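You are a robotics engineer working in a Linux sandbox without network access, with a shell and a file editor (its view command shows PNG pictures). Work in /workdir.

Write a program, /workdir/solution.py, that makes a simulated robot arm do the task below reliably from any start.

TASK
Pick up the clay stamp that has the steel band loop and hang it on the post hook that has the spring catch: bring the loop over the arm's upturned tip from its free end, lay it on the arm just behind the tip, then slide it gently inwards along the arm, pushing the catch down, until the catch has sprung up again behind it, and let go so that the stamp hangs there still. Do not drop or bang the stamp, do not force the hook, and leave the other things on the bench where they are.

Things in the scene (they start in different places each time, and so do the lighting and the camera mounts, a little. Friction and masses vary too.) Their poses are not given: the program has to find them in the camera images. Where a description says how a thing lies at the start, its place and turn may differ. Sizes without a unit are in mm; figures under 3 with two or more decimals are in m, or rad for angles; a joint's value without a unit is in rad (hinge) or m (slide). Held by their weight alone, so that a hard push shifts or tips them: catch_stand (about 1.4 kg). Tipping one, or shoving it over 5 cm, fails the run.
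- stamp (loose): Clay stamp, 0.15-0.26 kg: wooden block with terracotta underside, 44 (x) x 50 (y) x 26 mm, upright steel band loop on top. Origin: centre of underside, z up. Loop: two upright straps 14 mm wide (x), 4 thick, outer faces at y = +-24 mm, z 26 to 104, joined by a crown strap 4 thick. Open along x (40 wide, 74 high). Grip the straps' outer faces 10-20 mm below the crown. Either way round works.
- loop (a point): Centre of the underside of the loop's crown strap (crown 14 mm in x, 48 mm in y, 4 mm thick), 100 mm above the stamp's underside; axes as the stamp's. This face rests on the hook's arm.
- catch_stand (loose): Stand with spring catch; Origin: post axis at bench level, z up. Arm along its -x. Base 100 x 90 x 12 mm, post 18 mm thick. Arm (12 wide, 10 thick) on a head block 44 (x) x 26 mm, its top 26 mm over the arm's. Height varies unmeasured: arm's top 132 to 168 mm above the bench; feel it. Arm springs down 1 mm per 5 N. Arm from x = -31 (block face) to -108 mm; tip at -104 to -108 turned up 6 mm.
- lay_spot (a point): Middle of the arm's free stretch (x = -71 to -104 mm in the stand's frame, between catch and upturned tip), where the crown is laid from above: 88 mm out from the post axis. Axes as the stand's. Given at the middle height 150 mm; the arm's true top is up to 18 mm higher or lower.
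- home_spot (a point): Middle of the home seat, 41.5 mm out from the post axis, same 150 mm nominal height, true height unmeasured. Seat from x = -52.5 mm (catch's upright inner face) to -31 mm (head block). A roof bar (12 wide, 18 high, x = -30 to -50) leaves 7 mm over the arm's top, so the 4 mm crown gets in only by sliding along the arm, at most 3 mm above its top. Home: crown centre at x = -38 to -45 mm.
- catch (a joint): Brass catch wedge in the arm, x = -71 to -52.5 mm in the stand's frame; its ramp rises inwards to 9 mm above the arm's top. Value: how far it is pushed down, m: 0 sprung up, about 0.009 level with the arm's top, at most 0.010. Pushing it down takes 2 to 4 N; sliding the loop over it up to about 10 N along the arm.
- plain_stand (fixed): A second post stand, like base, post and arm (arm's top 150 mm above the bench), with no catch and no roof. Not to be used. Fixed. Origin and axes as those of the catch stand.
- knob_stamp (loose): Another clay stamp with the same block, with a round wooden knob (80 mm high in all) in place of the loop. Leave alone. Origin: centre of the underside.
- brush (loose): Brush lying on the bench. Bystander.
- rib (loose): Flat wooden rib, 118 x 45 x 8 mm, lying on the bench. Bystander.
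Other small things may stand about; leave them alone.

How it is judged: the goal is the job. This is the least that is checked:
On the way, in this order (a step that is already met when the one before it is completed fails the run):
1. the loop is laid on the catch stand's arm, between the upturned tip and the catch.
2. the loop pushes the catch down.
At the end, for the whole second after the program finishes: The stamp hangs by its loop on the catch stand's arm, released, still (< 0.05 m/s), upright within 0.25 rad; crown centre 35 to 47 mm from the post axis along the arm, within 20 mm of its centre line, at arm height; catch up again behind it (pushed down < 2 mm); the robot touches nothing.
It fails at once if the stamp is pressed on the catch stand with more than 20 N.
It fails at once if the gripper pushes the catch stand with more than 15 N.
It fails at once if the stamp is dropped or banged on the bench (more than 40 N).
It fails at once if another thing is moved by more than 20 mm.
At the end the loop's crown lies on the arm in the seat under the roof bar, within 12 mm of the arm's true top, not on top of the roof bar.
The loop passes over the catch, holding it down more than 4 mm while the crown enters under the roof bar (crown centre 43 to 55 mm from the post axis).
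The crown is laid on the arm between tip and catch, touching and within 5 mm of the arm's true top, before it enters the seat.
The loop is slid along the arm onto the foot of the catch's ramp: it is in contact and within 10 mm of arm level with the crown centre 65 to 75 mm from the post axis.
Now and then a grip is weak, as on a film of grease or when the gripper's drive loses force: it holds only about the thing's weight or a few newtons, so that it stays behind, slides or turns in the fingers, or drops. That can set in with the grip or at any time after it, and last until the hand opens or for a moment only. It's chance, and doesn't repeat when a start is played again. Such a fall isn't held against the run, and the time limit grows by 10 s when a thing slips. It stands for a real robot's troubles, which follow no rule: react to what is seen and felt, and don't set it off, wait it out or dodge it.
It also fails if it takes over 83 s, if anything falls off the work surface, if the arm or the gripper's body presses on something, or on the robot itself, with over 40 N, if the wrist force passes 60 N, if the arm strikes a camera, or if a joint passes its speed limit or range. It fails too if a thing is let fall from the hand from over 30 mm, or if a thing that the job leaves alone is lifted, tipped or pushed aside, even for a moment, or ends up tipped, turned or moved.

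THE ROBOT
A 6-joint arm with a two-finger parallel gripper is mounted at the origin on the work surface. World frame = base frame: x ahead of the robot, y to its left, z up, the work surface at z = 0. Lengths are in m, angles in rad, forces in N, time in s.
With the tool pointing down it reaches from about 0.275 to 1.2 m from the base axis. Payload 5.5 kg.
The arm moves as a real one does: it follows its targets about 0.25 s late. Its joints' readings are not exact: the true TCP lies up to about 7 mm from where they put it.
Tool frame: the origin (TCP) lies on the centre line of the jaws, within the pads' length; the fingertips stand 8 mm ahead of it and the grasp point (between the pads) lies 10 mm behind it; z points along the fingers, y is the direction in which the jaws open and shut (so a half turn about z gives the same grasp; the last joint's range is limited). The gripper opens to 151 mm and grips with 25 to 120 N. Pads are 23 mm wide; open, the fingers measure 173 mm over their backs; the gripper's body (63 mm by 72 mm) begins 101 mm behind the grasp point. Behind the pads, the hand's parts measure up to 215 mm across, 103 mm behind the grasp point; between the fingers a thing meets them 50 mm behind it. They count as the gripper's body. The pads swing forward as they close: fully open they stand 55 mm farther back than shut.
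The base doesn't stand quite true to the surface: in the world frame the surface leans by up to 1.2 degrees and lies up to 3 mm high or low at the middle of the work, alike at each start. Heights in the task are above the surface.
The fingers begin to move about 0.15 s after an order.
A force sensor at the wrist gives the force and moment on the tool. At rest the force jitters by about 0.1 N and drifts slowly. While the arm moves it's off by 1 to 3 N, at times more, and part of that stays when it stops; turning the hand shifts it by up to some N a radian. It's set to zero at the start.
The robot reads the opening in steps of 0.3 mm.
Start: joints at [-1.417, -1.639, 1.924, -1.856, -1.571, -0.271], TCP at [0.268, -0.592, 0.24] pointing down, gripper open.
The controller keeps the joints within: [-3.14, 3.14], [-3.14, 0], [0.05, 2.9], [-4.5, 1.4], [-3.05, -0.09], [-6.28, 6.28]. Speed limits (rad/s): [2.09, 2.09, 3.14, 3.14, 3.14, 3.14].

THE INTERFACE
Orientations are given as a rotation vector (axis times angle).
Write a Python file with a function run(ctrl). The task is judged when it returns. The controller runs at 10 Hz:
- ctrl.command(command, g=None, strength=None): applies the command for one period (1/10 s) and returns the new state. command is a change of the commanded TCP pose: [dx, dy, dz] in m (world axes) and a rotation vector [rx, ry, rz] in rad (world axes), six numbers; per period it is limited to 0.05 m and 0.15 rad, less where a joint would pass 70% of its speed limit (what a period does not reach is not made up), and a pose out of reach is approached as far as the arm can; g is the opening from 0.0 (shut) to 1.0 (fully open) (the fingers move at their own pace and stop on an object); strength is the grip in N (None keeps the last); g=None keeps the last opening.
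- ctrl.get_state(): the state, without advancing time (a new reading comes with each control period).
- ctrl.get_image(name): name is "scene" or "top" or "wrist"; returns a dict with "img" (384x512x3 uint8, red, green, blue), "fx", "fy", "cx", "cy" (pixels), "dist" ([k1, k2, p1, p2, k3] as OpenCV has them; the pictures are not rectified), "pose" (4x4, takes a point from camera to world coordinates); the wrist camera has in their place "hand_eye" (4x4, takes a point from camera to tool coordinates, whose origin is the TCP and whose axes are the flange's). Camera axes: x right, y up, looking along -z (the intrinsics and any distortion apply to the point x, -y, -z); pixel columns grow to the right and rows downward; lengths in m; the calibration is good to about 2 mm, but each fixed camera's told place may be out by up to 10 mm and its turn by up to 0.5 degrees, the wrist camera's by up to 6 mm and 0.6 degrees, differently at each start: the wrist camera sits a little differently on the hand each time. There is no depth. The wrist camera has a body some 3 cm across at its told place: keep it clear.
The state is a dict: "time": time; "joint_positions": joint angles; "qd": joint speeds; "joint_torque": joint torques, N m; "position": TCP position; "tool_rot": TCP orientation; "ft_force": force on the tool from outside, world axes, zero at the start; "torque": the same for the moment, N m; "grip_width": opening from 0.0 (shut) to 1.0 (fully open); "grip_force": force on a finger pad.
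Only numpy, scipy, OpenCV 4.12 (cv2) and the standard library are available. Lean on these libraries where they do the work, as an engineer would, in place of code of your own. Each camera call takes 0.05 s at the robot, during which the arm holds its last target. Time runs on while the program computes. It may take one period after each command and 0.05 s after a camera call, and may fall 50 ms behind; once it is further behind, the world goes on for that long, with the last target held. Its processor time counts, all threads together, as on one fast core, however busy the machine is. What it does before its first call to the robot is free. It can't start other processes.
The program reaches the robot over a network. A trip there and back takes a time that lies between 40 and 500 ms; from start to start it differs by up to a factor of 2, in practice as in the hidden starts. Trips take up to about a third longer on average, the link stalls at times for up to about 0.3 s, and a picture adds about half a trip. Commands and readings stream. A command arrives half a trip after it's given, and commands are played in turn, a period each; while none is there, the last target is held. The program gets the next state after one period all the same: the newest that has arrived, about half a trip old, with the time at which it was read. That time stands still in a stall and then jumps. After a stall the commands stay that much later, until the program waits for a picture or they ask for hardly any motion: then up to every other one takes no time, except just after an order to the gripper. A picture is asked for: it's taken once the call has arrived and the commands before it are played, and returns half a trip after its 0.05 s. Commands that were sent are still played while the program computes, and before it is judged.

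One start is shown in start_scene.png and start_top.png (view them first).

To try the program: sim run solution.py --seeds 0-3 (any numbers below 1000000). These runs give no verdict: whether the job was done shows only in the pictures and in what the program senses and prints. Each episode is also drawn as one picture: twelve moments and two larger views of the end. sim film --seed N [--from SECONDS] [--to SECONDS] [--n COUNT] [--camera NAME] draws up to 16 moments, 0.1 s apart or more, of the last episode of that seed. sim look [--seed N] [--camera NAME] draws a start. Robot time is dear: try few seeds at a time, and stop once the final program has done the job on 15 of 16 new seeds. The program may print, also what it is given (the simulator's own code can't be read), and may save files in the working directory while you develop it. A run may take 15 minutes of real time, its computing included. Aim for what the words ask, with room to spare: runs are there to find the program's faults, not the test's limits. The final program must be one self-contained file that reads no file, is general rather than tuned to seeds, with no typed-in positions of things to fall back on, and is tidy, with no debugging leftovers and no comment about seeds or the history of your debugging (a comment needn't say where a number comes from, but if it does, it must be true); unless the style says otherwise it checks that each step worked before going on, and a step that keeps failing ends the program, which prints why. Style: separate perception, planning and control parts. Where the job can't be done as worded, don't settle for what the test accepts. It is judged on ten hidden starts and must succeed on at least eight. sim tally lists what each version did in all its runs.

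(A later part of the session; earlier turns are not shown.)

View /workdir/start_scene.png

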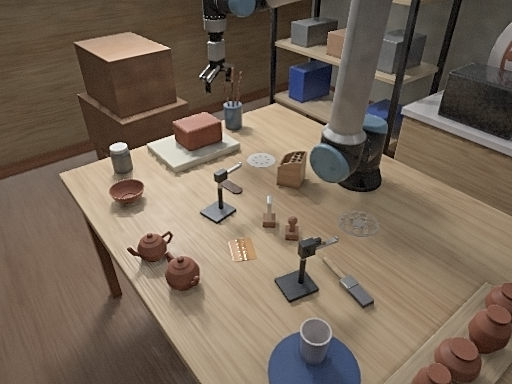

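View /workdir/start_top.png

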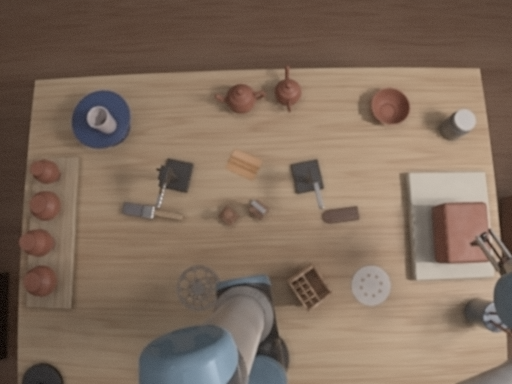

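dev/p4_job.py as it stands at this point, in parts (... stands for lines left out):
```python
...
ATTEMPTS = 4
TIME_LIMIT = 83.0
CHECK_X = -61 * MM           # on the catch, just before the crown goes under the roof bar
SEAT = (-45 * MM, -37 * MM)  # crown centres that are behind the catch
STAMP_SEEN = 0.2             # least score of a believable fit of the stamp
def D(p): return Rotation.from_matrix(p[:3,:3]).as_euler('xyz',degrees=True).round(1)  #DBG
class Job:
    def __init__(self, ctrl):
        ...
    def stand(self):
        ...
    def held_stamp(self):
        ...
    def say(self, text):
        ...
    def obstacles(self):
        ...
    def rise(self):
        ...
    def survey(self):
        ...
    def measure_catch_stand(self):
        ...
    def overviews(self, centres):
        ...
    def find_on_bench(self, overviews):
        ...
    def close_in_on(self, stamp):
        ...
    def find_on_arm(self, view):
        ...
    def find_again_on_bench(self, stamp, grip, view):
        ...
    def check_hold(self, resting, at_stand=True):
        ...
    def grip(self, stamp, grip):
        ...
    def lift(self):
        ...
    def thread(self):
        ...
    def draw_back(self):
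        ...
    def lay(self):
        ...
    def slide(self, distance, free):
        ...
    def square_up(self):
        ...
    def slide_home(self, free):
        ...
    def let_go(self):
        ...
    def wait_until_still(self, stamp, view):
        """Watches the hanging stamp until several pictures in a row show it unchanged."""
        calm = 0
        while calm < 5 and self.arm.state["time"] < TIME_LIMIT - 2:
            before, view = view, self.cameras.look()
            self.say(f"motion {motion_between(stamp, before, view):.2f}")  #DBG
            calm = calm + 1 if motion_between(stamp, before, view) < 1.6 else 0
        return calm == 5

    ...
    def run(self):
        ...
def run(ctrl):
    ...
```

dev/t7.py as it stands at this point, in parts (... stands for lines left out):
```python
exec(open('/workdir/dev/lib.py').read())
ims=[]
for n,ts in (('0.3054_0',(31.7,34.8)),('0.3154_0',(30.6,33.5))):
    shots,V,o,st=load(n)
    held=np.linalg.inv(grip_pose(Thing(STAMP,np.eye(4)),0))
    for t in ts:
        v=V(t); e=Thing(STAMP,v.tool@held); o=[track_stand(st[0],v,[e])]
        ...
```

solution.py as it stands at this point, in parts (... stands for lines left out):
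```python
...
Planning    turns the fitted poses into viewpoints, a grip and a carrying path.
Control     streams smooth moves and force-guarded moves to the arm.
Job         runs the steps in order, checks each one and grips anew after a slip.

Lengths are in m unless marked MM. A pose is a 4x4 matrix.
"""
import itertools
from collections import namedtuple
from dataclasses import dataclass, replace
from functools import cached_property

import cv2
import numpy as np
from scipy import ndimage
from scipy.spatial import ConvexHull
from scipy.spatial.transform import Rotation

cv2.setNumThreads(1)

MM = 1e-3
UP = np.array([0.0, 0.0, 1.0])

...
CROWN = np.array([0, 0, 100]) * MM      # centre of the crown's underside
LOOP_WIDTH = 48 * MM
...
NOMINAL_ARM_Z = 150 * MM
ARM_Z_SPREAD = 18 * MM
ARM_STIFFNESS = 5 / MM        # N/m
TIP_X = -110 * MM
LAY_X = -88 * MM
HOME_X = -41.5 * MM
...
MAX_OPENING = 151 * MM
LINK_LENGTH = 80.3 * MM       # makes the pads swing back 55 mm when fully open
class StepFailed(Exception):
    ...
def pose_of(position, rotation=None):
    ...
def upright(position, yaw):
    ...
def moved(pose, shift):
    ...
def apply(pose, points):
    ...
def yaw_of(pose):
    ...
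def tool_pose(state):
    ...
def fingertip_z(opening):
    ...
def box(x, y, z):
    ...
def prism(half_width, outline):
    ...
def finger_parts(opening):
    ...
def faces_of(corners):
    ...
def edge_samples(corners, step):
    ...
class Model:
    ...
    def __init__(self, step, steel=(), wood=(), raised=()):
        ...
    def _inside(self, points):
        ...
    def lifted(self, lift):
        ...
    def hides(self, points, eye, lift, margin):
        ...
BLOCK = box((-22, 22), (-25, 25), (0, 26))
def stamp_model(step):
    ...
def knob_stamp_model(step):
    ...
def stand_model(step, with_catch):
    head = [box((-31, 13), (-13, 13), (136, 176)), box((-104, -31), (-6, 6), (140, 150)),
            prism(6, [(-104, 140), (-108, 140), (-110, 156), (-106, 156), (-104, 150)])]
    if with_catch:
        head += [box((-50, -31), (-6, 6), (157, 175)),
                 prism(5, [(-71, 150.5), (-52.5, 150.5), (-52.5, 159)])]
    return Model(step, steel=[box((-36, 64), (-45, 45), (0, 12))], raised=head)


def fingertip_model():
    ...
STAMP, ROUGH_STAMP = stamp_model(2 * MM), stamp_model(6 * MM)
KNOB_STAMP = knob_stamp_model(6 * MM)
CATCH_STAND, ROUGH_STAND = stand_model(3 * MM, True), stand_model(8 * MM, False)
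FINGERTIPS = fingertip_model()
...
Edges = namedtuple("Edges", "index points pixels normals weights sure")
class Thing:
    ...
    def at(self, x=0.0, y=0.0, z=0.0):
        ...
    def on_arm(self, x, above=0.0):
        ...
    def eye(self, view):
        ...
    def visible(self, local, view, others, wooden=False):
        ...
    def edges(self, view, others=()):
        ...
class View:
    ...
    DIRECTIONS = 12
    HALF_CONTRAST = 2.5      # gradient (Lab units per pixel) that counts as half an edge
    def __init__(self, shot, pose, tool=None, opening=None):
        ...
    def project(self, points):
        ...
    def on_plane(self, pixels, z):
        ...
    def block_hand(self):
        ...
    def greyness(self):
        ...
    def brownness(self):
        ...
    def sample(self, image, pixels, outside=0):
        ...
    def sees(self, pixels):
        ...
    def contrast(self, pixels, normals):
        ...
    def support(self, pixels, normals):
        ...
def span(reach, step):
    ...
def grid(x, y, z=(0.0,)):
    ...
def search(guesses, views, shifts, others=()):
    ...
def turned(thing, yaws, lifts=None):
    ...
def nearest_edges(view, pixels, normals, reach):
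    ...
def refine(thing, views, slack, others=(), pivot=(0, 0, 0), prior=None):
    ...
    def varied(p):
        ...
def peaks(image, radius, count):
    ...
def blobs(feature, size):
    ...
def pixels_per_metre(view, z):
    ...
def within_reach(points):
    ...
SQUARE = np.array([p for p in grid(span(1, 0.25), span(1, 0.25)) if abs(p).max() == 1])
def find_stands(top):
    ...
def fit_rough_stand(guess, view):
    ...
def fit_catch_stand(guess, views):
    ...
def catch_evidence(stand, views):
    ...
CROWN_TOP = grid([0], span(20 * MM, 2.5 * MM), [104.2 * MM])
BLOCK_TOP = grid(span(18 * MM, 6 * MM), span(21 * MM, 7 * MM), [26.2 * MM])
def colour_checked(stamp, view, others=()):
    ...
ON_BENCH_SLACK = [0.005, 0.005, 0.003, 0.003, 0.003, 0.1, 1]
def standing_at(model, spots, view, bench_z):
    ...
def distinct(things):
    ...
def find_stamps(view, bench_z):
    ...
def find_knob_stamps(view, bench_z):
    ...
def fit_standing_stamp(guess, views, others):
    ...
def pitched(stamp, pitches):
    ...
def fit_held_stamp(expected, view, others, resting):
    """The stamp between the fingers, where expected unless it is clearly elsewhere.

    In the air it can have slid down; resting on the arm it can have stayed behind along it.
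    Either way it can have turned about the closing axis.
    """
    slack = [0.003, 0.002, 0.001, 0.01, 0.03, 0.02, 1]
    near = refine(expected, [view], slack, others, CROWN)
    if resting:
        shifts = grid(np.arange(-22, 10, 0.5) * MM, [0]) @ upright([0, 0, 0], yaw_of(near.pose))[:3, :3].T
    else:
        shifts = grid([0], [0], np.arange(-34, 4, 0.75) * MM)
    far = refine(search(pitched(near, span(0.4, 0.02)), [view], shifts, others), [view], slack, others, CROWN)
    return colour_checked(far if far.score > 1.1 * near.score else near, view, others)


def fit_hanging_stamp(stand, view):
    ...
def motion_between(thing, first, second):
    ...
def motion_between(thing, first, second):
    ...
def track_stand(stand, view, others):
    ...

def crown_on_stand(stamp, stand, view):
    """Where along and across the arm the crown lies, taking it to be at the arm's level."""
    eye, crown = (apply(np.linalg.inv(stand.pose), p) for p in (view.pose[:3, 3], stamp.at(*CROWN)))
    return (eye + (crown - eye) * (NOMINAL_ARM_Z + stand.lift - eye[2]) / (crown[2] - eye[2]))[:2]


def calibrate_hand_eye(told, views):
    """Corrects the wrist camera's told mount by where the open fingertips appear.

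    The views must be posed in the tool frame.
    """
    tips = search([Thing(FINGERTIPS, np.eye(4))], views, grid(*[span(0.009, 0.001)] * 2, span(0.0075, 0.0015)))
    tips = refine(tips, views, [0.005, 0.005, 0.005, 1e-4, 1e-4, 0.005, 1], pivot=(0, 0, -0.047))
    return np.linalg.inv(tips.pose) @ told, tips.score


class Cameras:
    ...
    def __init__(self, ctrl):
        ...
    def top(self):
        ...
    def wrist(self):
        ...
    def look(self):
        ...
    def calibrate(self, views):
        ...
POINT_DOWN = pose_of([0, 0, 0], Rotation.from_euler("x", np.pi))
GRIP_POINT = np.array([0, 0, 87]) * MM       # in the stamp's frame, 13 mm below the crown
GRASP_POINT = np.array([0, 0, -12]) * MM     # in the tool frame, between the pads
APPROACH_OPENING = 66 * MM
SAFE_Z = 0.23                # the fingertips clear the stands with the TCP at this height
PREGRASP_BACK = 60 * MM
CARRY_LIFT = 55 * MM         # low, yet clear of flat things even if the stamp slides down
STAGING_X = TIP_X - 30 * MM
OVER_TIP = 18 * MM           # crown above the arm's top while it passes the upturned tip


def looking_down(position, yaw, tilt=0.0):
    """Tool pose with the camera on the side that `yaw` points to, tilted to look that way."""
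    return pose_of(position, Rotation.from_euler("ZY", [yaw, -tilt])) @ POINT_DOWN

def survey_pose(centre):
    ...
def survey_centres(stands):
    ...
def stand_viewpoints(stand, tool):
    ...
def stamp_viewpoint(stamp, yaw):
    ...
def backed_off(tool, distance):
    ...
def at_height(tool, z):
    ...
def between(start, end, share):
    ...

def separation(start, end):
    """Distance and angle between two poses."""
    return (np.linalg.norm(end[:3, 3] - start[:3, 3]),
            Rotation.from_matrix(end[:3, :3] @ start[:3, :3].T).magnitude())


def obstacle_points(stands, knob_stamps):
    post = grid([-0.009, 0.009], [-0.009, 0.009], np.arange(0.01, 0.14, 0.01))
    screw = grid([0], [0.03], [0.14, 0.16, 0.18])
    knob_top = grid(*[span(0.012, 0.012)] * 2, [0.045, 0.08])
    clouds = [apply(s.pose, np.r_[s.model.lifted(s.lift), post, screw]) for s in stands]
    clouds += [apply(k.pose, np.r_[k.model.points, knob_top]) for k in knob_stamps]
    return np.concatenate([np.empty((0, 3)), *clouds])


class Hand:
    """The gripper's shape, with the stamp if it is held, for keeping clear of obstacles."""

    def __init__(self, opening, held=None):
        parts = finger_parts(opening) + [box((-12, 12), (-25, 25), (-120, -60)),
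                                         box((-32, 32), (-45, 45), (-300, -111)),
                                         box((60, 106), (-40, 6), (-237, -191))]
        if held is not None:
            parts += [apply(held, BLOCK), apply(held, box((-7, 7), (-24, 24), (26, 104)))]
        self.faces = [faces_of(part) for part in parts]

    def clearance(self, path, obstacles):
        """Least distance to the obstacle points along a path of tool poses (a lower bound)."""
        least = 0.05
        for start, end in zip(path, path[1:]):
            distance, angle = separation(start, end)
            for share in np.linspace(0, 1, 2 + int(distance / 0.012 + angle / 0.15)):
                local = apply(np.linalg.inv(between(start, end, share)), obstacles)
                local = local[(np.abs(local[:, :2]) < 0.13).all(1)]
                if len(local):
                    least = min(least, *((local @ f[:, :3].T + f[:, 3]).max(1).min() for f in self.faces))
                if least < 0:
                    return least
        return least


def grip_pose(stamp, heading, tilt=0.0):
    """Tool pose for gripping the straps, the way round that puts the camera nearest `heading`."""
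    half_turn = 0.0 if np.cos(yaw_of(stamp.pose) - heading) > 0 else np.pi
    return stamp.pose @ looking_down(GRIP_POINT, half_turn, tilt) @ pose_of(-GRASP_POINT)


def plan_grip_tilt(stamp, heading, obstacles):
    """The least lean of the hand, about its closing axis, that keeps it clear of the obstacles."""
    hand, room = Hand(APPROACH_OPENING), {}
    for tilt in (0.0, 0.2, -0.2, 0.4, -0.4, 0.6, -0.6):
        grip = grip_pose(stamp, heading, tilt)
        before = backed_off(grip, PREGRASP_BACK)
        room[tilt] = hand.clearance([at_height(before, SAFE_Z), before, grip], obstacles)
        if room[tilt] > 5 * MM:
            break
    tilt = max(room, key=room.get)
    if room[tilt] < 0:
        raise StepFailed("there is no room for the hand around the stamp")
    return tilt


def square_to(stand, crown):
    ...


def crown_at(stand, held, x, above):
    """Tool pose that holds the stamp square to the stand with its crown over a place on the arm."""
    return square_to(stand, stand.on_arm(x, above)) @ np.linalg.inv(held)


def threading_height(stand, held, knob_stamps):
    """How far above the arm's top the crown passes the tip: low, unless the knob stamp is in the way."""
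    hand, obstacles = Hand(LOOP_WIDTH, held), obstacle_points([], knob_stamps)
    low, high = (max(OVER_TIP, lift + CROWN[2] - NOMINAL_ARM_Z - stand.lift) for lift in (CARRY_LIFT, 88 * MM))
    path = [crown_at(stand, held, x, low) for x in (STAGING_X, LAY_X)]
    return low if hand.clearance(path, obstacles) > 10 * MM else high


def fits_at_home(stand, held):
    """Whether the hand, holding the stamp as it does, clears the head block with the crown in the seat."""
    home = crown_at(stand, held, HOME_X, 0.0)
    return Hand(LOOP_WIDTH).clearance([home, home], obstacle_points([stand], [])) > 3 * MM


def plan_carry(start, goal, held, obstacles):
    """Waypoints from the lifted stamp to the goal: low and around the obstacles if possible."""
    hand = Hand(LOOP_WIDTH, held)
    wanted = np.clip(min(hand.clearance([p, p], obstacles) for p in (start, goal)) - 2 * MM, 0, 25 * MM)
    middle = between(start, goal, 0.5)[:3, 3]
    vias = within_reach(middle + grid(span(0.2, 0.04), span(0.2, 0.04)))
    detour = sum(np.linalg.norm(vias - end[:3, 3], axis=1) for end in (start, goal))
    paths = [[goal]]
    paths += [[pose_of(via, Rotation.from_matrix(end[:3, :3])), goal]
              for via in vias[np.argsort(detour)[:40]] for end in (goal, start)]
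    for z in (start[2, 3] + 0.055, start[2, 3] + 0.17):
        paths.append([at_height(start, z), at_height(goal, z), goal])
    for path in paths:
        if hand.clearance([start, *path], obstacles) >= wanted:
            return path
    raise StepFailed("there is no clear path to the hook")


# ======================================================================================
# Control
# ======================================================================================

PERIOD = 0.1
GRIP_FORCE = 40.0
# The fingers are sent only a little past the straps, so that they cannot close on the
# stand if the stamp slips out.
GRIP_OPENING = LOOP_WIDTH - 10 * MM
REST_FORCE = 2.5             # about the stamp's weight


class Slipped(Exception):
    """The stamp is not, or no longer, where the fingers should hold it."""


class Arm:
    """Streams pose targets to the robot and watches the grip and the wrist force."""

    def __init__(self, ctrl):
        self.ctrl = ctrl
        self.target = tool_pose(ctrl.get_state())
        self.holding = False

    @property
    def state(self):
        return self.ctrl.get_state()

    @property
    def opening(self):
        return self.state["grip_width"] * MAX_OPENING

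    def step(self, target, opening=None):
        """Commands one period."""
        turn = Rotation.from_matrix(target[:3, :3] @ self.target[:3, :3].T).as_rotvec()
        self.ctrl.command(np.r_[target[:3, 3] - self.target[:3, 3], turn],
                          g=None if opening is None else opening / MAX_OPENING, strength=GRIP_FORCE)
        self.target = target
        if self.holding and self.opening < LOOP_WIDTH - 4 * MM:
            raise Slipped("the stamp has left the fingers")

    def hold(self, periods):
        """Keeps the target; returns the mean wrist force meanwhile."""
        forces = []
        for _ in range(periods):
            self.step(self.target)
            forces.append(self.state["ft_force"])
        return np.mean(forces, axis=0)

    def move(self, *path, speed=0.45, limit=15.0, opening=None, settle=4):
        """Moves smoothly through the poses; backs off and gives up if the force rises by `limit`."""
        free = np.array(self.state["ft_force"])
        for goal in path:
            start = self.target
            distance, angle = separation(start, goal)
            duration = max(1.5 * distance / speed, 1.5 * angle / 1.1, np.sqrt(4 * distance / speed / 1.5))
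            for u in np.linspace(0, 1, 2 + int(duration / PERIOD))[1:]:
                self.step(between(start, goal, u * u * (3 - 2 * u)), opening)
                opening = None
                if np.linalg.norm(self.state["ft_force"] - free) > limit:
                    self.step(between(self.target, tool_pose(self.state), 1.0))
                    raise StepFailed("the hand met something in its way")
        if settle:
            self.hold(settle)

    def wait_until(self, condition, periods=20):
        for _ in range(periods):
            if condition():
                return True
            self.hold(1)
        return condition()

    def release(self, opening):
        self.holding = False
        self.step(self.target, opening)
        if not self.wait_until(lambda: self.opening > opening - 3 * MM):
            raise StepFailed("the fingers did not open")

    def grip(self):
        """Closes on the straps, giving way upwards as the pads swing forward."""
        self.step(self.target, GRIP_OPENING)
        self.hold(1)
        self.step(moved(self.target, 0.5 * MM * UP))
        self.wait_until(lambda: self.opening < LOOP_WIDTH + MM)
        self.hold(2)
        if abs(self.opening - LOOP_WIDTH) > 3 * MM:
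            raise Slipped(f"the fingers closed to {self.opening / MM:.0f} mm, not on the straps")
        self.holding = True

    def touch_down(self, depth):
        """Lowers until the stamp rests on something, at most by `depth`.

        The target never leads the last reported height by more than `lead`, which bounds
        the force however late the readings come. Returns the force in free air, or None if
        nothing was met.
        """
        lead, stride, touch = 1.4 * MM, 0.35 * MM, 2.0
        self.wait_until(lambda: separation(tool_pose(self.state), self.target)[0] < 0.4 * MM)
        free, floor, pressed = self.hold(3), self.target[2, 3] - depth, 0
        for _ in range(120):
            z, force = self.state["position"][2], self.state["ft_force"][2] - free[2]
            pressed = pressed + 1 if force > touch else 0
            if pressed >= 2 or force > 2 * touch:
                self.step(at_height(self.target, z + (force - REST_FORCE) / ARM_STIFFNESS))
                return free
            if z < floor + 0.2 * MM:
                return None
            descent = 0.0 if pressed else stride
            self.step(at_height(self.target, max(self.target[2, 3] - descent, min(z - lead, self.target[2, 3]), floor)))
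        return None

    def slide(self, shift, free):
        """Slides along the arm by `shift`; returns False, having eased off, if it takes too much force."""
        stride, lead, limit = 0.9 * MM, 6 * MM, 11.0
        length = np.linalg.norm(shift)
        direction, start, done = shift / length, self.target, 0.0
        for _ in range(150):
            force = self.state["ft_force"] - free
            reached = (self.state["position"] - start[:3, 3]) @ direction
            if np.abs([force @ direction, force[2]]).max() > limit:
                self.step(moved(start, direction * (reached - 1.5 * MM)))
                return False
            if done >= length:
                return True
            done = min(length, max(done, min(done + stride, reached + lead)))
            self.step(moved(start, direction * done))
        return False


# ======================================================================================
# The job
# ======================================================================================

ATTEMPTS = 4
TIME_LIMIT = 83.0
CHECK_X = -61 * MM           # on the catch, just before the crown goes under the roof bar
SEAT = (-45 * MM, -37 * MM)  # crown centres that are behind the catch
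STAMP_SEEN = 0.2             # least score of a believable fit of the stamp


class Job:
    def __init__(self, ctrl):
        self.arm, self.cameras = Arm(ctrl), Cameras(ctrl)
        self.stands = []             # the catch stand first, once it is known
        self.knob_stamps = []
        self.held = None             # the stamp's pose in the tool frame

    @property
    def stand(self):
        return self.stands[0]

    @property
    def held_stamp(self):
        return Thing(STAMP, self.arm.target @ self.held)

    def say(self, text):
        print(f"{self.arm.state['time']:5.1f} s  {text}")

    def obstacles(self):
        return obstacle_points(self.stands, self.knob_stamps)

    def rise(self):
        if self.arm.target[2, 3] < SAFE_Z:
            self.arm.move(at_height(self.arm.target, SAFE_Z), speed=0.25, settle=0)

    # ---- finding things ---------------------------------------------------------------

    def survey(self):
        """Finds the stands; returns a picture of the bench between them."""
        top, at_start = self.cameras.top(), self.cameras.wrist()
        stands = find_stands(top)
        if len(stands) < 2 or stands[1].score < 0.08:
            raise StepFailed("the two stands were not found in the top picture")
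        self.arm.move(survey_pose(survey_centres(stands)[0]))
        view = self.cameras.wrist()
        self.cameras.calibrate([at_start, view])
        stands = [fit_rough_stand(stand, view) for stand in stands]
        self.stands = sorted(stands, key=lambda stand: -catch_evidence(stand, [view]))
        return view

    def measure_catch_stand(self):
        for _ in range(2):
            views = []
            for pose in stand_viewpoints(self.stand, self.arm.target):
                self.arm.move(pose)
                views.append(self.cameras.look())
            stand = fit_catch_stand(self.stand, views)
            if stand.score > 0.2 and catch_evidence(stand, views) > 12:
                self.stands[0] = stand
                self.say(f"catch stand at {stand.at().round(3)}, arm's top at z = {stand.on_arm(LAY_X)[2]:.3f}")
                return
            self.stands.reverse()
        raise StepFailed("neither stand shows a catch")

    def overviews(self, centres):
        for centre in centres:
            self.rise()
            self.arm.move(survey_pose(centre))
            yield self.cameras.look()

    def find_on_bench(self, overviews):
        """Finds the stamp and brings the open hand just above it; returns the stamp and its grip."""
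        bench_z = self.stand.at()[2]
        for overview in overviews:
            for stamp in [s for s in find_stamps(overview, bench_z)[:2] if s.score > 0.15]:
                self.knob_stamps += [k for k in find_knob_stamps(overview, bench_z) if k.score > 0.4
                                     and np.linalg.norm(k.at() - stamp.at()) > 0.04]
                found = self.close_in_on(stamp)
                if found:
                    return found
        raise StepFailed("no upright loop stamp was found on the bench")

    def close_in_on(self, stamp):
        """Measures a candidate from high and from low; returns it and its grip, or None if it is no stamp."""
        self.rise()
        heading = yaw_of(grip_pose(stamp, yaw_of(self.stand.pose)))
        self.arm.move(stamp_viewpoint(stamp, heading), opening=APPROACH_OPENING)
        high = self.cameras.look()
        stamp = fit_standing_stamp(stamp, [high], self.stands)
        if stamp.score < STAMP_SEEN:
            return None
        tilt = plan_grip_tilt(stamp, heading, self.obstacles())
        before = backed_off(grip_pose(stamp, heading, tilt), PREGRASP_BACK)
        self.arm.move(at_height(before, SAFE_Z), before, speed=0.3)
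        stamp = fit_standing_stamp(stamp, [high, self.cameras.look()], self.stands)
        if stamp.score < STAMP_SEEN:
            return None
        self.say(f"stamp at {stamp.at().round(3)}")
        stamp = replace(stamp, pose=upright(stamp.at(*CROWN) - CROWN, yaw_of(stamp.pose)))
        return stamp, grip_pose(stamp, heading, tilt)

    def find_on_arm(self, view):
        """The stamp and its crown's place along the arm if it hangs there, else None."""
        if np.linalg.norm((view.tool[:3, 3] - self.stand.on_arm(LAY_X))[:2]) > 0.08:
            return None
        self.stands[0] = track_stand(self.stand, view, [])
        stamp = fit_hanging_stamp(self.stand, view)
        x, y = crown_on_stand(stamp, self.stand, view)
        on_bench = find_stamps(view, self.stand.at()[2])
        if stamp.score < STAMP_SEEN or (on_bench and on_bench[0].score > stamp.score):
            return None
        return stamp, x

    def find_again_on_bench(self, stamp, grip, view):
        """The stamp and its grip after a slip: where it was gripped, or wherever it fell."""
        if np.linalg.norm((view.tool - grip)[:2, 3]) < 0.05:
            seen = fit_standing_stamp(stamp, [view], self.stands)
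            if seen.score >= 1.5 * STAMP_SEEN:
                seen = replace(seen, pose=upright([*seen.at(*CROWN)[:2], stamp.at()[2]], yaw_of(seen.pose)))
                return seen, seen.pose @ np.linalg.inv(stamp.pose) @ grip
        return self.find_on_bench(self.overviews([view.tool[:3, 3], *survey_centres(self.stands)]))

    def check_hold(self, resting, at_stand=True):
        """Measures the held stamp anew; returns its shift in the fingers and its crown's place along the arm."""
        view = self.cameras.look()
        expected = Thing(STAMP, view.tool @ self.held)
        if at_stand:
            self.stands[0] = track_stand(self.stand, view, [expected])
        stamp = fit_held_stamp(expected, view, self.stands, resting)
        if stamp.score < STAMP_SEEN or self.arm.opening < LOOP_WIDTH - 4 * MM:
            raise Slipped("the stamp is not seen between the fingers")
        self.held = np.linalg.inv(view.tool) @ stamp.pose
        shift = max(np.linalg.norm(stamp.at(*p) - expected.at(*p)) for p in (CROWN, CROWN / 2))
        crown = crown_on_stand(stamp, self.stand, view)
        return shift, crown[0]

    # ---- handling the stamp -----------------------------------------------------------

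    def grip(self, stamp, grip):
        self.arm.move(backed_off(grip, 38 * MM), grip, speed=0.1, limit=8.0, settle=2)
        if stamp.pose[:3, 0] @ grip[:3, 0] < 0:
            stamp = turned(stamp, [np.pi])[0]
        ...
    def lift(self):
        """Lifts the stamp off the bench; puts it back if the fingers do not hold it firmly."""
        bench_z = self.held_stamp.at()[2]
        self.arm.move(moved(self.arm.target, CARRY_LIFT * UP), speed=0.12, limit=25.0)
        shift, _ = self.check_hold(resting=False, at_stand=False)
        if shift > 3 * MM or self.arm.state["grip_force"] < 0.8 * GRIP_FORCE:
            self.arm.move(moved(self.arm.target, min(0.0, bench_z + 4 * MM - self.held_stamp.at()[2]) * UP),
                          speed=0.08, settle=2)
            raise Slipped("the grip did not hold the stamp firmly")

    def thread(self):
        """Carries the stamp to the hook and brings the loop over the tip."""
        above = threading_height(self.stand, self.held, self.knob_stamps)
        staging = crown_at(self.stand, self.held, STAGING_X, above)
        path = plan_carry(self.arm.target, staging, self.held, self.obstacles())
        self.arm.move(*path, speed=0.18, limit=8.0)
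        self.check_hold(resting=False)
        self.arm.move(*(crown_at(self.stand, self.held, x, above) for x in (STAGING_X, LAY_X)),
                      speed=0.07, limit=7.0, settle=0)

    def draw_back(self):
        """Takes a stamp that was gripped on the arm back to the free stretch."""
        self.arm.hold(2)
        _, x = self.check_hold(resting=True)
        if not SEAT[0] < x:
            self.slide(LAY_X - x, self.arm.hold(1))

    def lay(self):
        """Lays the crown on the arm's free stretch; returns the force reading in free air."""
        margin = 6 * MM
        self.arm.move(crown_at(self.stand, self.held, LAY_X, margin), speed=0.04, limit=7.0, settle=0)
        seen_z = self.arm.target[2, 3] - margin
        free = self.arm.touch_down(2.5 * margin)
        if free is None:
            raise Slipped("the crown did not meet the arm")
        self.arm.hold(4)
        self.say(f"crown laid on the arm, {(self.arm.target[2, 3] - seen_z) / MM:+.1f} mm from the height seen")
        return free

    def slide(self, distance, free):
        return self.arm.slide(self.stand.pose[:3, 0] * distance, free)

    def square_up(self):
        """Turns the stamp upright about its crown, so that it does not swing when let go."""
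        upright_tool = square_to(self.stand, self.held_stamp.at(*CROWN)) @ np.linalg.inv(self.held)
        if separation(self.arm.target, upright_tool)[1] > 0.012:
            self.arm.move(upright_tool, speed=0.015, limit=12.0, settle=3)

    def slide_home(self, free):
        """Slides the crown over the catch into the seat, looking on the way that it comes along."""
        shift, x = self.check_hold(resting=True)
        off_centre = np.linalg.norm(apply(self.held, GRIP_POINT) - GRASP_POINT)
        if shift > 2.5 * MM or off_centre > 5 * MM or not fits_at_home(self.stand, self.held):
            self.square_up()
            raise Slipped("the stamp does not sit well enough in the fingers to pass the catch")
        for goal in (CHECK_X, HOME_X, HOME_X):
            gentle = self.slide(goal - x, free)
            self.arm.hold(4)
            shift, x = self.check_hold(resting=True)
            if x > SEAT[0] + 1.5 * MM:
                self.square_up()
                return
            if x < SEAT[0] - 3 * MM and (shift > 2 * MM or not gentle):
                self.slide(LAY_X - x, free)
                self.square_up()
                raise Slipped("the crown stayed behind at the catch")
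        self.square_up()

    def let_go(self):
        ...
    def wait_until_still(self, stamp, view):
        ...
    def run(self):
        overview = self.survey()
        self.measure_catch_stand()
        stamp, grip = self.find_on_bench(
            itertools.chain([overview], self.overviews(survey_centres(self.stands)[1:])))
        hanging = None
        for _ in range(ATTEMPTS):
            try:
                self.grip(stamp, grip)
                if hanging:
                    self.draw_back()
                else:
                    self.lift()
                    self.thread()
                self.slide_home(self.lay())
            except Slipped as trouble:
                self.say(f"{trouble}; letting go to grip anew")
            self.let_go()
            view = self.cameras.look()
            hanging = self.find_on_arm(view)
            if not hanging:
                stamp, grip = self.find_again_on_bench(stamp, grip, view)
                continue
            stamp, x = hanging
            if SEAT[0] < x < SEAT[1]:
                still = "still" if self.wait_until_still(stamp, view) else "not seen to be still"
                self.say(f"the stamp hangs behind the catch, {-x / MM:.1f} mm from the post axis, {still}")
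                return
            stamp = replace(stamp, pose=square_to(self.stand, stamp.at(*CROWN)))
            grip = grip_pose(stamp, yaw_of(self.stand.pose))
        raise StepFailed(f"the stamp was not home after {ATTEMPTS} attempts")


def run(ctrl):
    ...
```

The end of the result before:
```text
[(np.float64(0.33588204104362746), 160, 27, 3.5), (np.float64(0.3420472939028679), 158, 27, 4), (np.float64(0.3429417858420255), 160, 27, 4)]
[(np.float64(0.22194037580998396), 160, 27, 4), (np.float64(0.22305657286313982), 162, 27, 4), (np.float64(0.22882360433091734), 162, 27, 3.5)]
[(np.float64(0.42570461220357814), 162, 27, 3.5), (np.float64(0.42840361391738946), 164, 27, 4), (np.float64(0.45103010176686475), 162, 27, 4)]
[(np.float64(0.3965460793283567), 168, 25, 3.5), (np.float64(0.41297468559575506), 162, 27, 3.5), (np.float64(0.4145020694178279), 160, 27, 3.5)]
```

```bash
cd /workdir; python3 - <<'E'
exec(open('/workdir/dev/ed.py').read())
sub('p1_perc',('''        head += [box((-50, -31), (-6, 6), (157, 175)),
                 prism(5, [(-71, 150.5), (-52.5, 150.5), (-52.5, 159)])]
''','''        roof, screw = box((-50, -31), (-6, 6), (157, 175)), box((-4, 4), (13, 27), (160, 162))
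        head += [roof, screw, prism(5, [(-71, 150.5), (-52.5, 150.5), (-52.5, 159)])]
'''),
('''    slack = [0.003, 0.002, 0.001, 0.01, 0.03, 0.02, 1]
    near = refine(expected, [view], slack, others, CROWN)
''','''    along, down = (3 * MM, 0.5 * MM) if resting else (0.3 * MM, 2 * MM)
    slack = [along, 2 * MM, down, 0.01, 0.03, 0.02, 1]
    near = refine(expected, [view], slack, others, CROWN)
'''),
("def calibrate_hand_eye",'''def bare_bench(view, bench_z):
    """Points of a 4 cm grid around which the picture shows nothing but bench."""
    points = within_reach(grid(np.arange(0.2, 1.0, 0.04), span(0.8, 0.04), [bench_z]))
    clutter = np.maximum(np.maximum(view.greyness, view.brownness), view.blocked)
    size = int(0.1 * pixels_per_metre(view, bench_z))
    return points[view.sample(cv2.blur(clutter, (size, size)), view.project(points), outside=1) < 0.12]


def calibrate_hand_eye'''))
sub('p2_plan',("OVER_TIP = 18 * MM ","OVER_TIP = 24 * MM "),
('''    screw = grid([0], [0.03], [0.14, 0.16, 0.18])
''',''),("post, screw]","post]"),
("    return np.concatenate([np.empty((0, 3)), *clouds])","    return np.concatenate([np.empty((0, 3)), *clouds])"),
('''    def clearance(self, path, obstacles):
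        """Least distance to the obstacle points along a path of tool poses (a lower bound)."""
''','''    def clearance(self, path, obstacles, give_up=0.0):
        """Least distance to the obstacle points along a path of tool poses, or the first below `give_up`."""
'''),("if least < 0:","if least < give_up:"),
("(max(OVER_TIP, lift + CROWN[2] - NOMINAL_ARM_Z - stand.lift) for lift in (CARRY_LIFT, 88 * MM))","OVER_TIP, 88 * MM + CROWN[2] - NOMINAL_ARM_Z - stand.lift"),
("> 10 * MM else high","> 10 * MM else max(low, high)"))
cut('p2_plan','def plan_carry',None,'''def plan_carry(start, goal, held, obstacles, vias):
    """Waypoints from the lifted stamp to the goal.

    The path stays low and goes around the obstacles by one of the vias if it can, else over them.
    """
    hand = Hand(LOOP_WIDTH, held)
    at_ends = min(hand.clearance([pose, pose], obstacles) for pose in (start, goal))
    vias = np.c_[vias[:, :2], np.full(len(vias), between(start, goal, 0.5)[2, 3])]
    length = sum(np.linalg.norm(vias - end[:3, 3], axis=1) for end in (start, goal))
    paths = [[goal]]
    paths += [[pose_of(via, Rotation.from_matrix(end[:3, :3])), goal]
              for via in vias[np.argsort(length)[:50]] for end in (goal, start)]
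    paths += [[at_height(start, z), at_height(goal, z), goal] for z in start[2, 3] + np.array([0.065, 0.18])]
    for wanted in (np.clip(at_ends - 2 * MM, 3 * MM, 25 * MM), 10 * MM, 2 * MM):
        for path in paths:
            if hand.clearance([start, *path], obstacles, wanted) >= wanted:
                return path
    raise StepFailed("there is no clear path to the hook")


''')
sub('p3_ctrl',('class Arm:','''class Blocked(StepFailed):
    """A move in free air met resistance."""


class Arm:'''),
("self.step(between(self.target, tool_pose(self.state), 1.0))\n                    raise StepFailed(","self.step(between(self.target, tool_pose(self.state), 0.5))\n                    self.step(tool_pose(self.state))\n                    raise Blocked("))
cut('p3_ctrl','    def touch_down','    def slide','''    def touch_down(self, expected_z):
        """Lowers until the stamp rests on something, which is expected with the TCP at this height.

        The target leads the last reported height only by so much, which bounds the force
        however late the readings come. Returns the force in free air, or None if nothing was met.
        """
        touch, floor, pressed = 2.0, expected_z - 8 * MM, 0
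        self.wait_until(lambda: separation(tool_pose(self.state), self.target)[0] < 1.5 * MM)
        recent = deque([self.hold(1) for _ in range(2)], maxlen=12)
        for _ in range(150):
            free = np.median(recent, axis=0)
            z, force = self.state["position"][2], self.state["ft_force"][2] - free[2]
            pressed = pressed + 1 if force > touch else 0
            if pressed >= 2 or force > 2 * touch:
                self.step(at_height(self.target, z + (force - REST_FORCE) / ARM_STIFFNESS))
                return free
            if z < floor + 0.2 * MM:
                return None
            recent.append(np.array(self.state["ft_force"]))
            lead, stride = (2.4 * MM, 0.7 * MM) if z > expected_z + 7 * MM else (1.4 * MM, 0.35 * MM)
            now = self.target[2, 3]
            self.step(at_height(self.target, now if pressed else min(now, max(now - stride, z - lead, floor))))
        return None

''')
sub('p0_head',("import namedtuple","import deque, namedtuple"))
cut('p4_job','    def check_hold','    # ---- handling','''    def check_hold(self, resting, at_stand=True, may_have_turned=True):
        """Measures the held stamp anew; returns its shift in the fingers and its crown's place along the arm."""
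        view = self.cameras.look()
        expected = Thing(STAMP, view.tool @ self.held)
        if at_stand:
            self.stands[0] = track_stand(self.stand, view, [expected])
        stamp = fit_held_stamp(expected, view, self.stands, resting)
        if stamp.score < STAMP_SEEN or self.arm.opening < LOOP_WIDTH - 4 * MM:
            self.say(f"score {stamp.score:.2f}")  #DBG
            raise Slipped("the stamp is not seen between the fingers")
        shift = np.linalg.norm((stamp.at(*CROWN) - expected.at(*CROWN)) @ expected.pose[:3, [0, 2]])
        if may_have_turned or shift > 0.8 * MM:
            self.held = np.linalg.inv(view.tool) @ stamp.pose
        crown = crown_on_stand(stamp, self.stand, view)
        h = np.linalg.inv(view.tool) @ stamp.pose; self.say(f"held {(apply(h, CROWN)/MM).round(1)} {D(POINT_DOWN@h)} s {stamp.score:.2f} shift {shift/MM:.1f} crown {(crown/MM).round(1)} stand {(self.stand.on_arm(LAY_X)/MM).round(1)} {self.stand.score:.2f} grip {self.arm.state['grip_force']:.1f}")  #DBG
        return shift, crown[0]

''')
cut('p4_job','    def thread','    def slide(self','''    def thread(self):
        """Carries the stamp to the hook and brings the loop over the tip."""
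        above = threading_height(self.stand, self.held, self.knob_stamps)
        staging = crown_at(self.stand, self.held, STAGING_X, above)
        path = plan_carry(self.arm.target, staging, self.held, self.obstacles(), self.bare_bench)
        self.say(f"path {[p[:3,3].round(3) for p in path]} above {above:.3f}")  #DBG
        self.arm.move(*path, speed=0.18, limit=8.0)
        for tries_left in (1, 0):
            self.check_hold(resting=False)
            staging = crown_at(self.stand, self.held, STAGING_X, above)
            try:
                self.arm.move(staging, crown_at(self.stand, self.held, LAY_X, above),
                              speed=0.06, limit=5.0, settle=0)
                break
            except Blocked:
                self.arm.move(staging, speed=0.06, limit=25.0)
                if not tries_left:
                    raise
        self.arm.move(crown_at(self.stand, self.held, LAY_X, OVER_TIP), speed=0.06, limit=5.0, settle=0)

    def draw_back(self):
        """Takes a stamp that was gripped on the arm back over the free stretch."""
        self.arm.hold(2)
        _, x = self.check_hold(resting=True)
        if abs(x - LAY_X) > 5 * MM:
            self.slide(LAY_X - x, self.arm.hold(1))
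            self.arm.hold(4)
            self.check_hold(resting=True)
        self.arm.move(crown_at(self.stand, self.held, LAY_X, 5 * MM), speed=0.03, limit=10.0, settle=2)

    def lay(self):
        """Lays the crown on the arm's free stretch; returns the force reading in free air."""
        seen_z = crown_at(self.stand, self.held, LAY_X, 0.0)[2, 3]
        free = self.arm.touch_down(seen_z)
        if free is None:
            raise Slipped("the crown did not meet the arm")
        self.arm.hold(4)
        error = self.arm.target[2, 3] - seen_z
        self.say(f"crown laid on the arm, {error / MM:+.1f} mm from the height seen")
        self.correct_hold(error)
        return free

    def correct_hold(self, lower):
        """Takes the crown to be lower in the fingers than was seen, along the camera's line of sight."""
        sight = apply(self.held, CROWN) - self.cameras.hand_eye[:3, 3]
        self.held = moved(self.held, sight * lower / -(self.arm.target[2, :3] @ sight))

''')
sub('p4_job',("        self.knob_stamps = []\n","        self.knob_stamps = []\n        self.bare_bench = None       # places over which the stamp may be carried\n"),
("        self.measure_catch_stand()\n","        self.measure_catch_stand()\n        self.bare_bench = bare_bench(overview, self.stand.at()[2])\n"),
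("            shift, x = self.check_hold(resting=True)\n            if x >","            shift, x = self.check_hold(resting=True, may_have_turned=False)\n            if x >"),
("off_centre > 5 * MM","off_centre > 8 * MM"),
("if shift > 2.5 * MM or off_centre","if off_centre"),("        shift, x = self.check_hold(resting=True)\n        off","        _, x = self.check_hold(resting=True)\n        off"),
("if shift > 3 * MM or self.arm.state","if shift > 5 * MM or self.arm.state"),
("calm < 5","calm < 7"),("calm == 5","calm == 7"),
('''            self.say(f"motion {motion_between(stamp, before, view):.2f}")  #DBG\n''','''            print(f"{motion_between(stamp, before, view):.1f}", end=" ")  #DBG\n'''))
E
cat > dev/t9.py <<'E'
exec(open('/workdir/dev/lib.py').read())
import sys
ims=[]
for n in sys.argv[1:]:
    shots,V,o,st=load(n); bz=st[0].at()[2]
    s=find_stamps(o,bz)[0]; ks=[k for k in find_knob_stamps(o,bz) if k.score>.4 and np.linalg.norm(k.at()-s.at())>.04]
    bb=bare_bench(o,bz); ob=obstacle_points(st,ks); h=yaw_of(grip_pose(s,yaw_of(st[0].pose)))
    t0=time.time(); tilt=plan_grip_tilt(s,h,ob); g=grip_pose(s,h,tilt); held=np.linalg.inv(g)@s.pose
    if held[0,0]<0: held=held@upright([0,0,0],np.pi)
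    ab=threading_height(st[0],held,ks); a=moved(g,CARRY_LIFT*UP); path=plan_carry(a,crown_at(st[0],held,STAGING_X,ab),held,ob,bb)
    print(n,tilt,ab,[p[:3,3].round(3) for p in path],round(Hand(LOOP_WIDTH,held).clearance([a,*path],ob),4),round(time.time()-t0,2),[round(k.score,2) for k in ks])
    im=draw(o,[s]+ks,S=2,mask=False)
    for p in o.project(bb): cv2.circle(im,tuple((p*2).astype(int)),3,(255,255,255),-1)
    P=np.array([p[:3,3] for p in [a,*path]]); P[:,2]=0; cv2.polylines(im,[(o.project(P)*2).astype('i4')],False,(0,255,255),2)
    ims.append(im[:560])
sheet(ims,2)
E
python3 dev/t7.py; python3 dev/t9.py 0.3054_0 0.3154_0 0.3409_0 0.3374_0 0.3186_0 0.3257_1
```

View /workdir/dev/v.png

```text
[539.2 147.   48.8] rpy [ -0.7   0.1 -16.4] lift 0.0 s 0.58 [539.2 147.   48.8] rpy [ -0.7   0.1 -16.4] lift 0.0 s 0.58
[557.8 141.3  48.6] rpy [ -0.7   0.1 -16.5] lift 0.0 s 0.56 [557.8 141.3  48.6] rpy [ -0.7   0.1 -16.5] lift 0.0 s 0.56
[ 570.5 -296.2   73.9] rpy [-1.   0.6 -8.6] lift 0.0 s 0.62 [ 570.5 -296.2   74. ] rpy [-1.   0.6 -8.6] lift 0.0 s 0.62
[ 589.6 -298.9   73.7] rpy [-1.   0.6 -8.7] lift 0.0 s 0.45 [ 589.6 -298.9   73.7] rpy [-1.   0.6 -8.7] lift 0.0 s 0.45
0.3054_0 0.0 0.024 [array([0.4  , 0.08 , 0.137]), array([0.464, 0.172, 0.147])] 0.0162 0.09 [0.65, 0.49]
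0.3154_0 0.0 0.024 [array([0.4 , 0.  , 0.15]), array([ 0.492, -0.282,  0.169])] 0.0124 1.09 [0.75, 0.48, 0.41]
0.3409_0 0.0 0.024 [array([0.52 , 0.04 , 0.129]), array([0.492, 0.141, 0.132])] 0.0027 3.82 [0.84, 0.81]
0.3374_0 0.2 0.024 [array([0.44 , 0.24 , 0.134]), array([0.466, 0.243, 0.144])] 0.0069 0.08 [0.61, 0.55, 0.54]
0.3186_0 0.4 0.024 [array([ 0.52 , -0.2  ,  0.139]), array([ 0.555, -0.247,  0.148])] 0.0125 0.11 [0.5, 0.43]
0.3257_1 0.0 0.024 [array([0.44 , 0.2  , 0.143]), array([0.489, 0.354, 0.16 ])] 0.0165 0.19 [0.73, 0.6]
```

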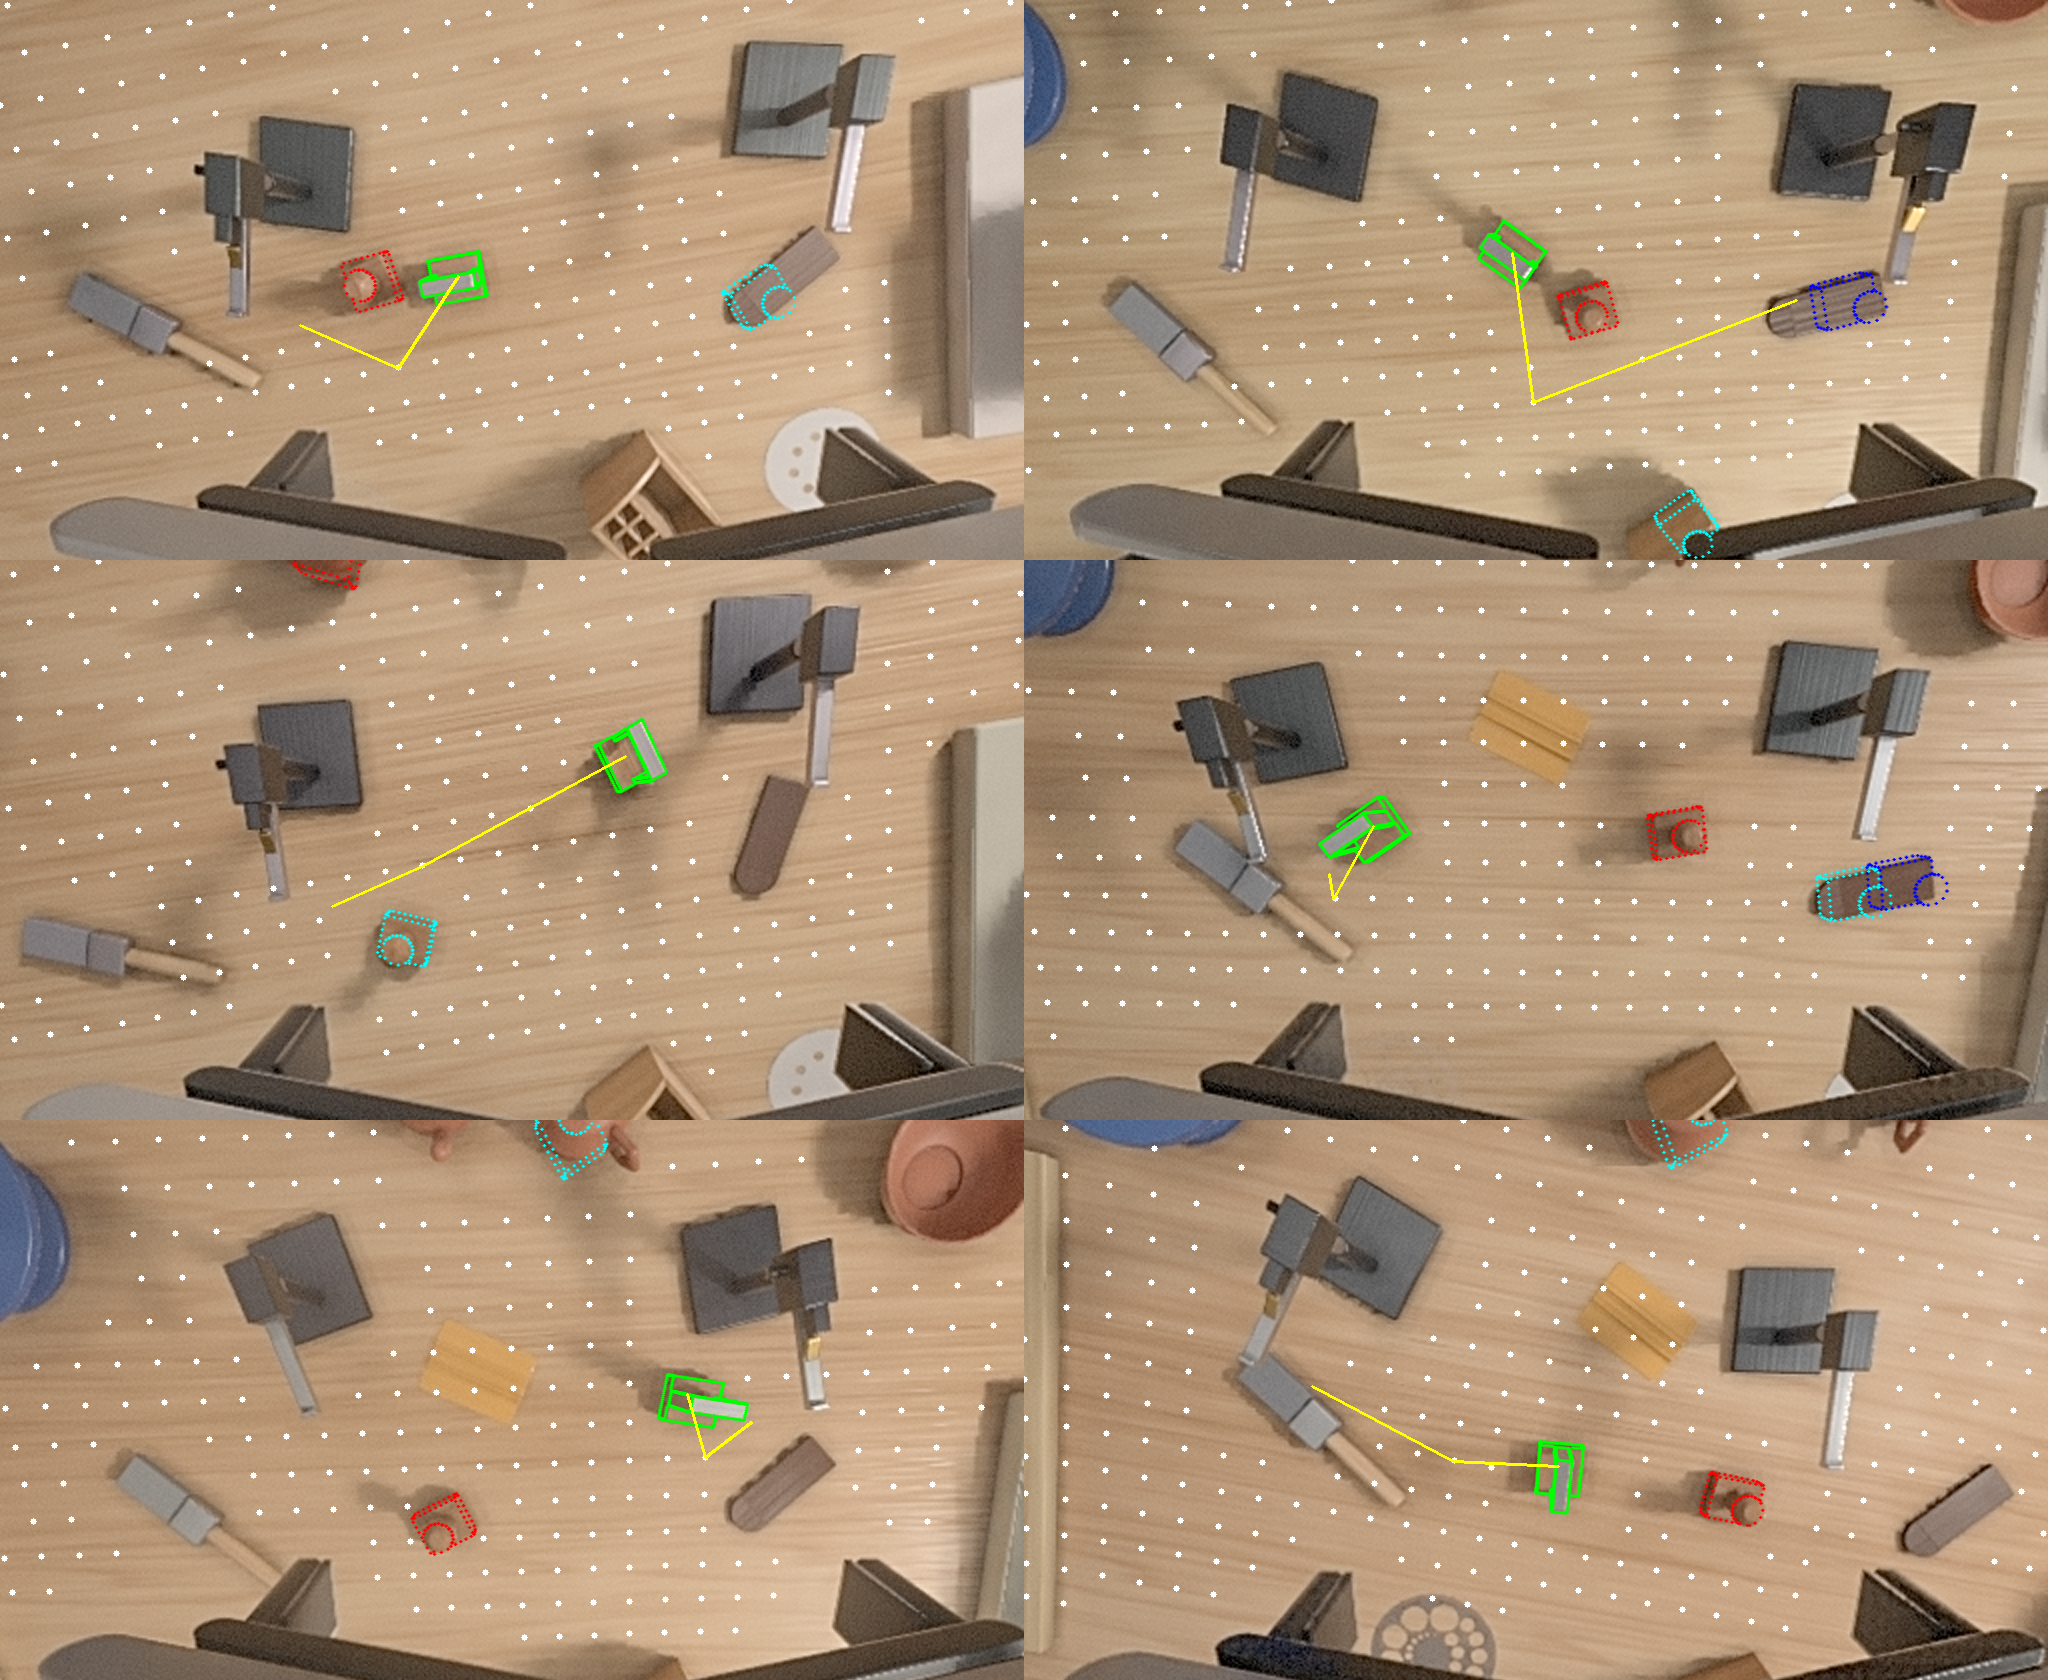

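```bash
cd /workdir; python3 - <<'E'
exec(open('/workdir/dev/ed.py').read())
sub('p0_head',("import Rotation","import Rotation, Slerp"))
cut('p2_plan','        self.faces = [faces_of(part)','def grip_pose','''        faces = [faces_of(part) for part in parts]
        self.faces, self.part_starts = np.concatenate(faces), np.cumsum([0] + [len(f) for f in faces[:-1]])

    def clearance(self, path, obstacles):
        """Least distance to the obstacle points along a path of tool poses, up to 3 cm."""
        least = 0.03
        for start, end in zip(path, path[1:]):
            distance, angle = separation(start, end)
            shares = np.linspace(0, 1, 2 + int(distance / 0.01 + angle / 0.12))
            turns = Slerp([0, 1], Rotation.from_matrix([start[:3, :3], end[:3, :3]]))(shares).as_matrix()
            places = start[:3, 3] + np.outer(shares, (end - start)[:3, 3])
            local = ((obstacles - places[:, None]) @ turns).reshape(-1, 3)
            local = local[(np.abs(local[:, 0]) < np.where(local[:, 2] < -0.16, 0.14, 0.09)) & (np.abs(local[:, 1]) < 0.11)]
            heights = local @ self.faces[:, :3].T + self.faces[:, 3]
            least = np.maximum.reduceat(heights, self.part_starts, axis=1).min(initial=least)
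        return least


''')
cut('p2_plan','def obstacle_points','class Hand','''def obstacle_points(stands, knob_stamps):
    """Points on those parts of the things that stand high enough to be in the way."""
    post = grid([-0.009, 0.009], [-0.009, 0.009], np.arange(0.03, 0.14, 0.01))
    knob = grid(*[span(0.012, 0.012)] * 2, [0.03, 0.045, 0.08])
    clouds = [np.empty((0, 3))]
    for things, extra in ((stands, post), (knob_stamps, knob)):
        for thing in things:
            points = np.r_[thing.model.lifted(thing.lift), extra]
            _, thinned = np.unique((points / (4 * MM)).round(), axis=0, return_index=True)
            clouds.append(apply(thing.pose, points[thinned[points[thinned, 2] > 0.02]]))
    return np.concatenate(clouds)


''')
sub('p2_plan',("STAGING_X = TIP_X - 30 * MM","STAGING_X = TIP_X - 42 * MM"),("room[tilt] > 5 * MM","room[tilt] > 7 * MM"),
("> 10 * MM else max","> 15 * MM else max"))
cut('p2_plan','    paths = [[goal]]',None,'''    paths = [[goal]]
    paths += [[pose_of(via, Rotation.from_matrix(end[:3, :3])), goal]
              for via in vias[np.argsort(length)[:40]] for end in (goal, start)]
    over_knob, over_all = start[2, 3] + 0.06, start[2, 3] + 0.18
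    paths += [[at_height(start, over_knob), at_height(pose, over_knob), goal]
              for pose in [goal] + [path[0] for path in paths[1:20]]]
    paths.append([at_height(start, over_all), at_height(goal, over_all), goal])
    room = []
    for path in paths:
        room.append(hand.clearance([start, *path], obstacles))
        if room[-1] >= np.clip(at_ends - 2 * MM, 4 * MM, 18 * MM):
            break
    if max(room) < 0:
        raise StepFailed("there is no clear path to the hook")
    return paths[int(np.argmax(room))]


''')
sub('p4_job',('''    def obstacles(self):
        return obstacle_points(self.stands, self.knob_stamps)
''','''    def obstacles(self, stamp):
        """Points to keep clear of; nothing else stands where the stamp is."""
        self.knob_stamps = [k for k in self.knob_stamps if np.linalg.norm((k.at() - stamp.at())[:2]) > 0.05]
        return obstacle_points(self.stands, self.knob_stamps)
'''),('''if k.score > 0.4
                                     and np.linalg.norm(k.at() - stamp.at()) > 0.04]''','if k.score > 0.35]'),
("        tilt = plan_grip_tilt(stamp, heading, self.obstacles())\n",'''        plain = track_stand(self.stands[1], high, [stamp])
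        if plain.score > 0.3:
            self.stands[1] = plain
        tilt = plan_grip_tilt(stamp, heading, self.obstacles(stamp))
'''),("self.obstacles(), self.bare","self.obstacles(self.held_stamp), self.bare"))
E
python3 dev/t9.py 0.3054_0 0.3154_0 0.3409_0 0.3374_0 0.3186_0 0.3257_1
```

```text
0.3054_0 0.0 0.024 [array([0.4  , 0.04 , 0.137]), array([0.452, 0.175, 0.147])] 0.03 0.07 [0.65, 0.49]
0.3154_0 0.0 0.024 [array([ 0.56, -0.08,  0.15]), array([ 0.48 , -0.281,  0.169])] 0.0123 0.06 [0.75, 0.48, 0.41]
0.3409_0 0.0 0.024 [array([ 0.595, -0.182,  0.306]), array([0.481, 0.142, 0.306]), array([0.481, 0.142, 0.132])] 0.0203 0.62 [0.84, 0.81]
0.3374_0 0.2 0.024 [array([0.44 , 0.24 , 0.134]), array([0.455, 0.24 , 0.144])] 0.0072 0.05 [0.61, 0.55, 0.54]
0.3186_0 0.4 0.024 [array([ 0.52 , -0.2  ,  0.139]), array([ 0.543, -0.249,  0.148])] 0.0125 0.06 [0.5, 0.43]
0.3257_1 0.0 0.024 [array([0.44 , 0.2  , 0.143]), array([0.478, 0.358, 0.16 ])] 0.0229 0.05 [0.73, 0.6]
```

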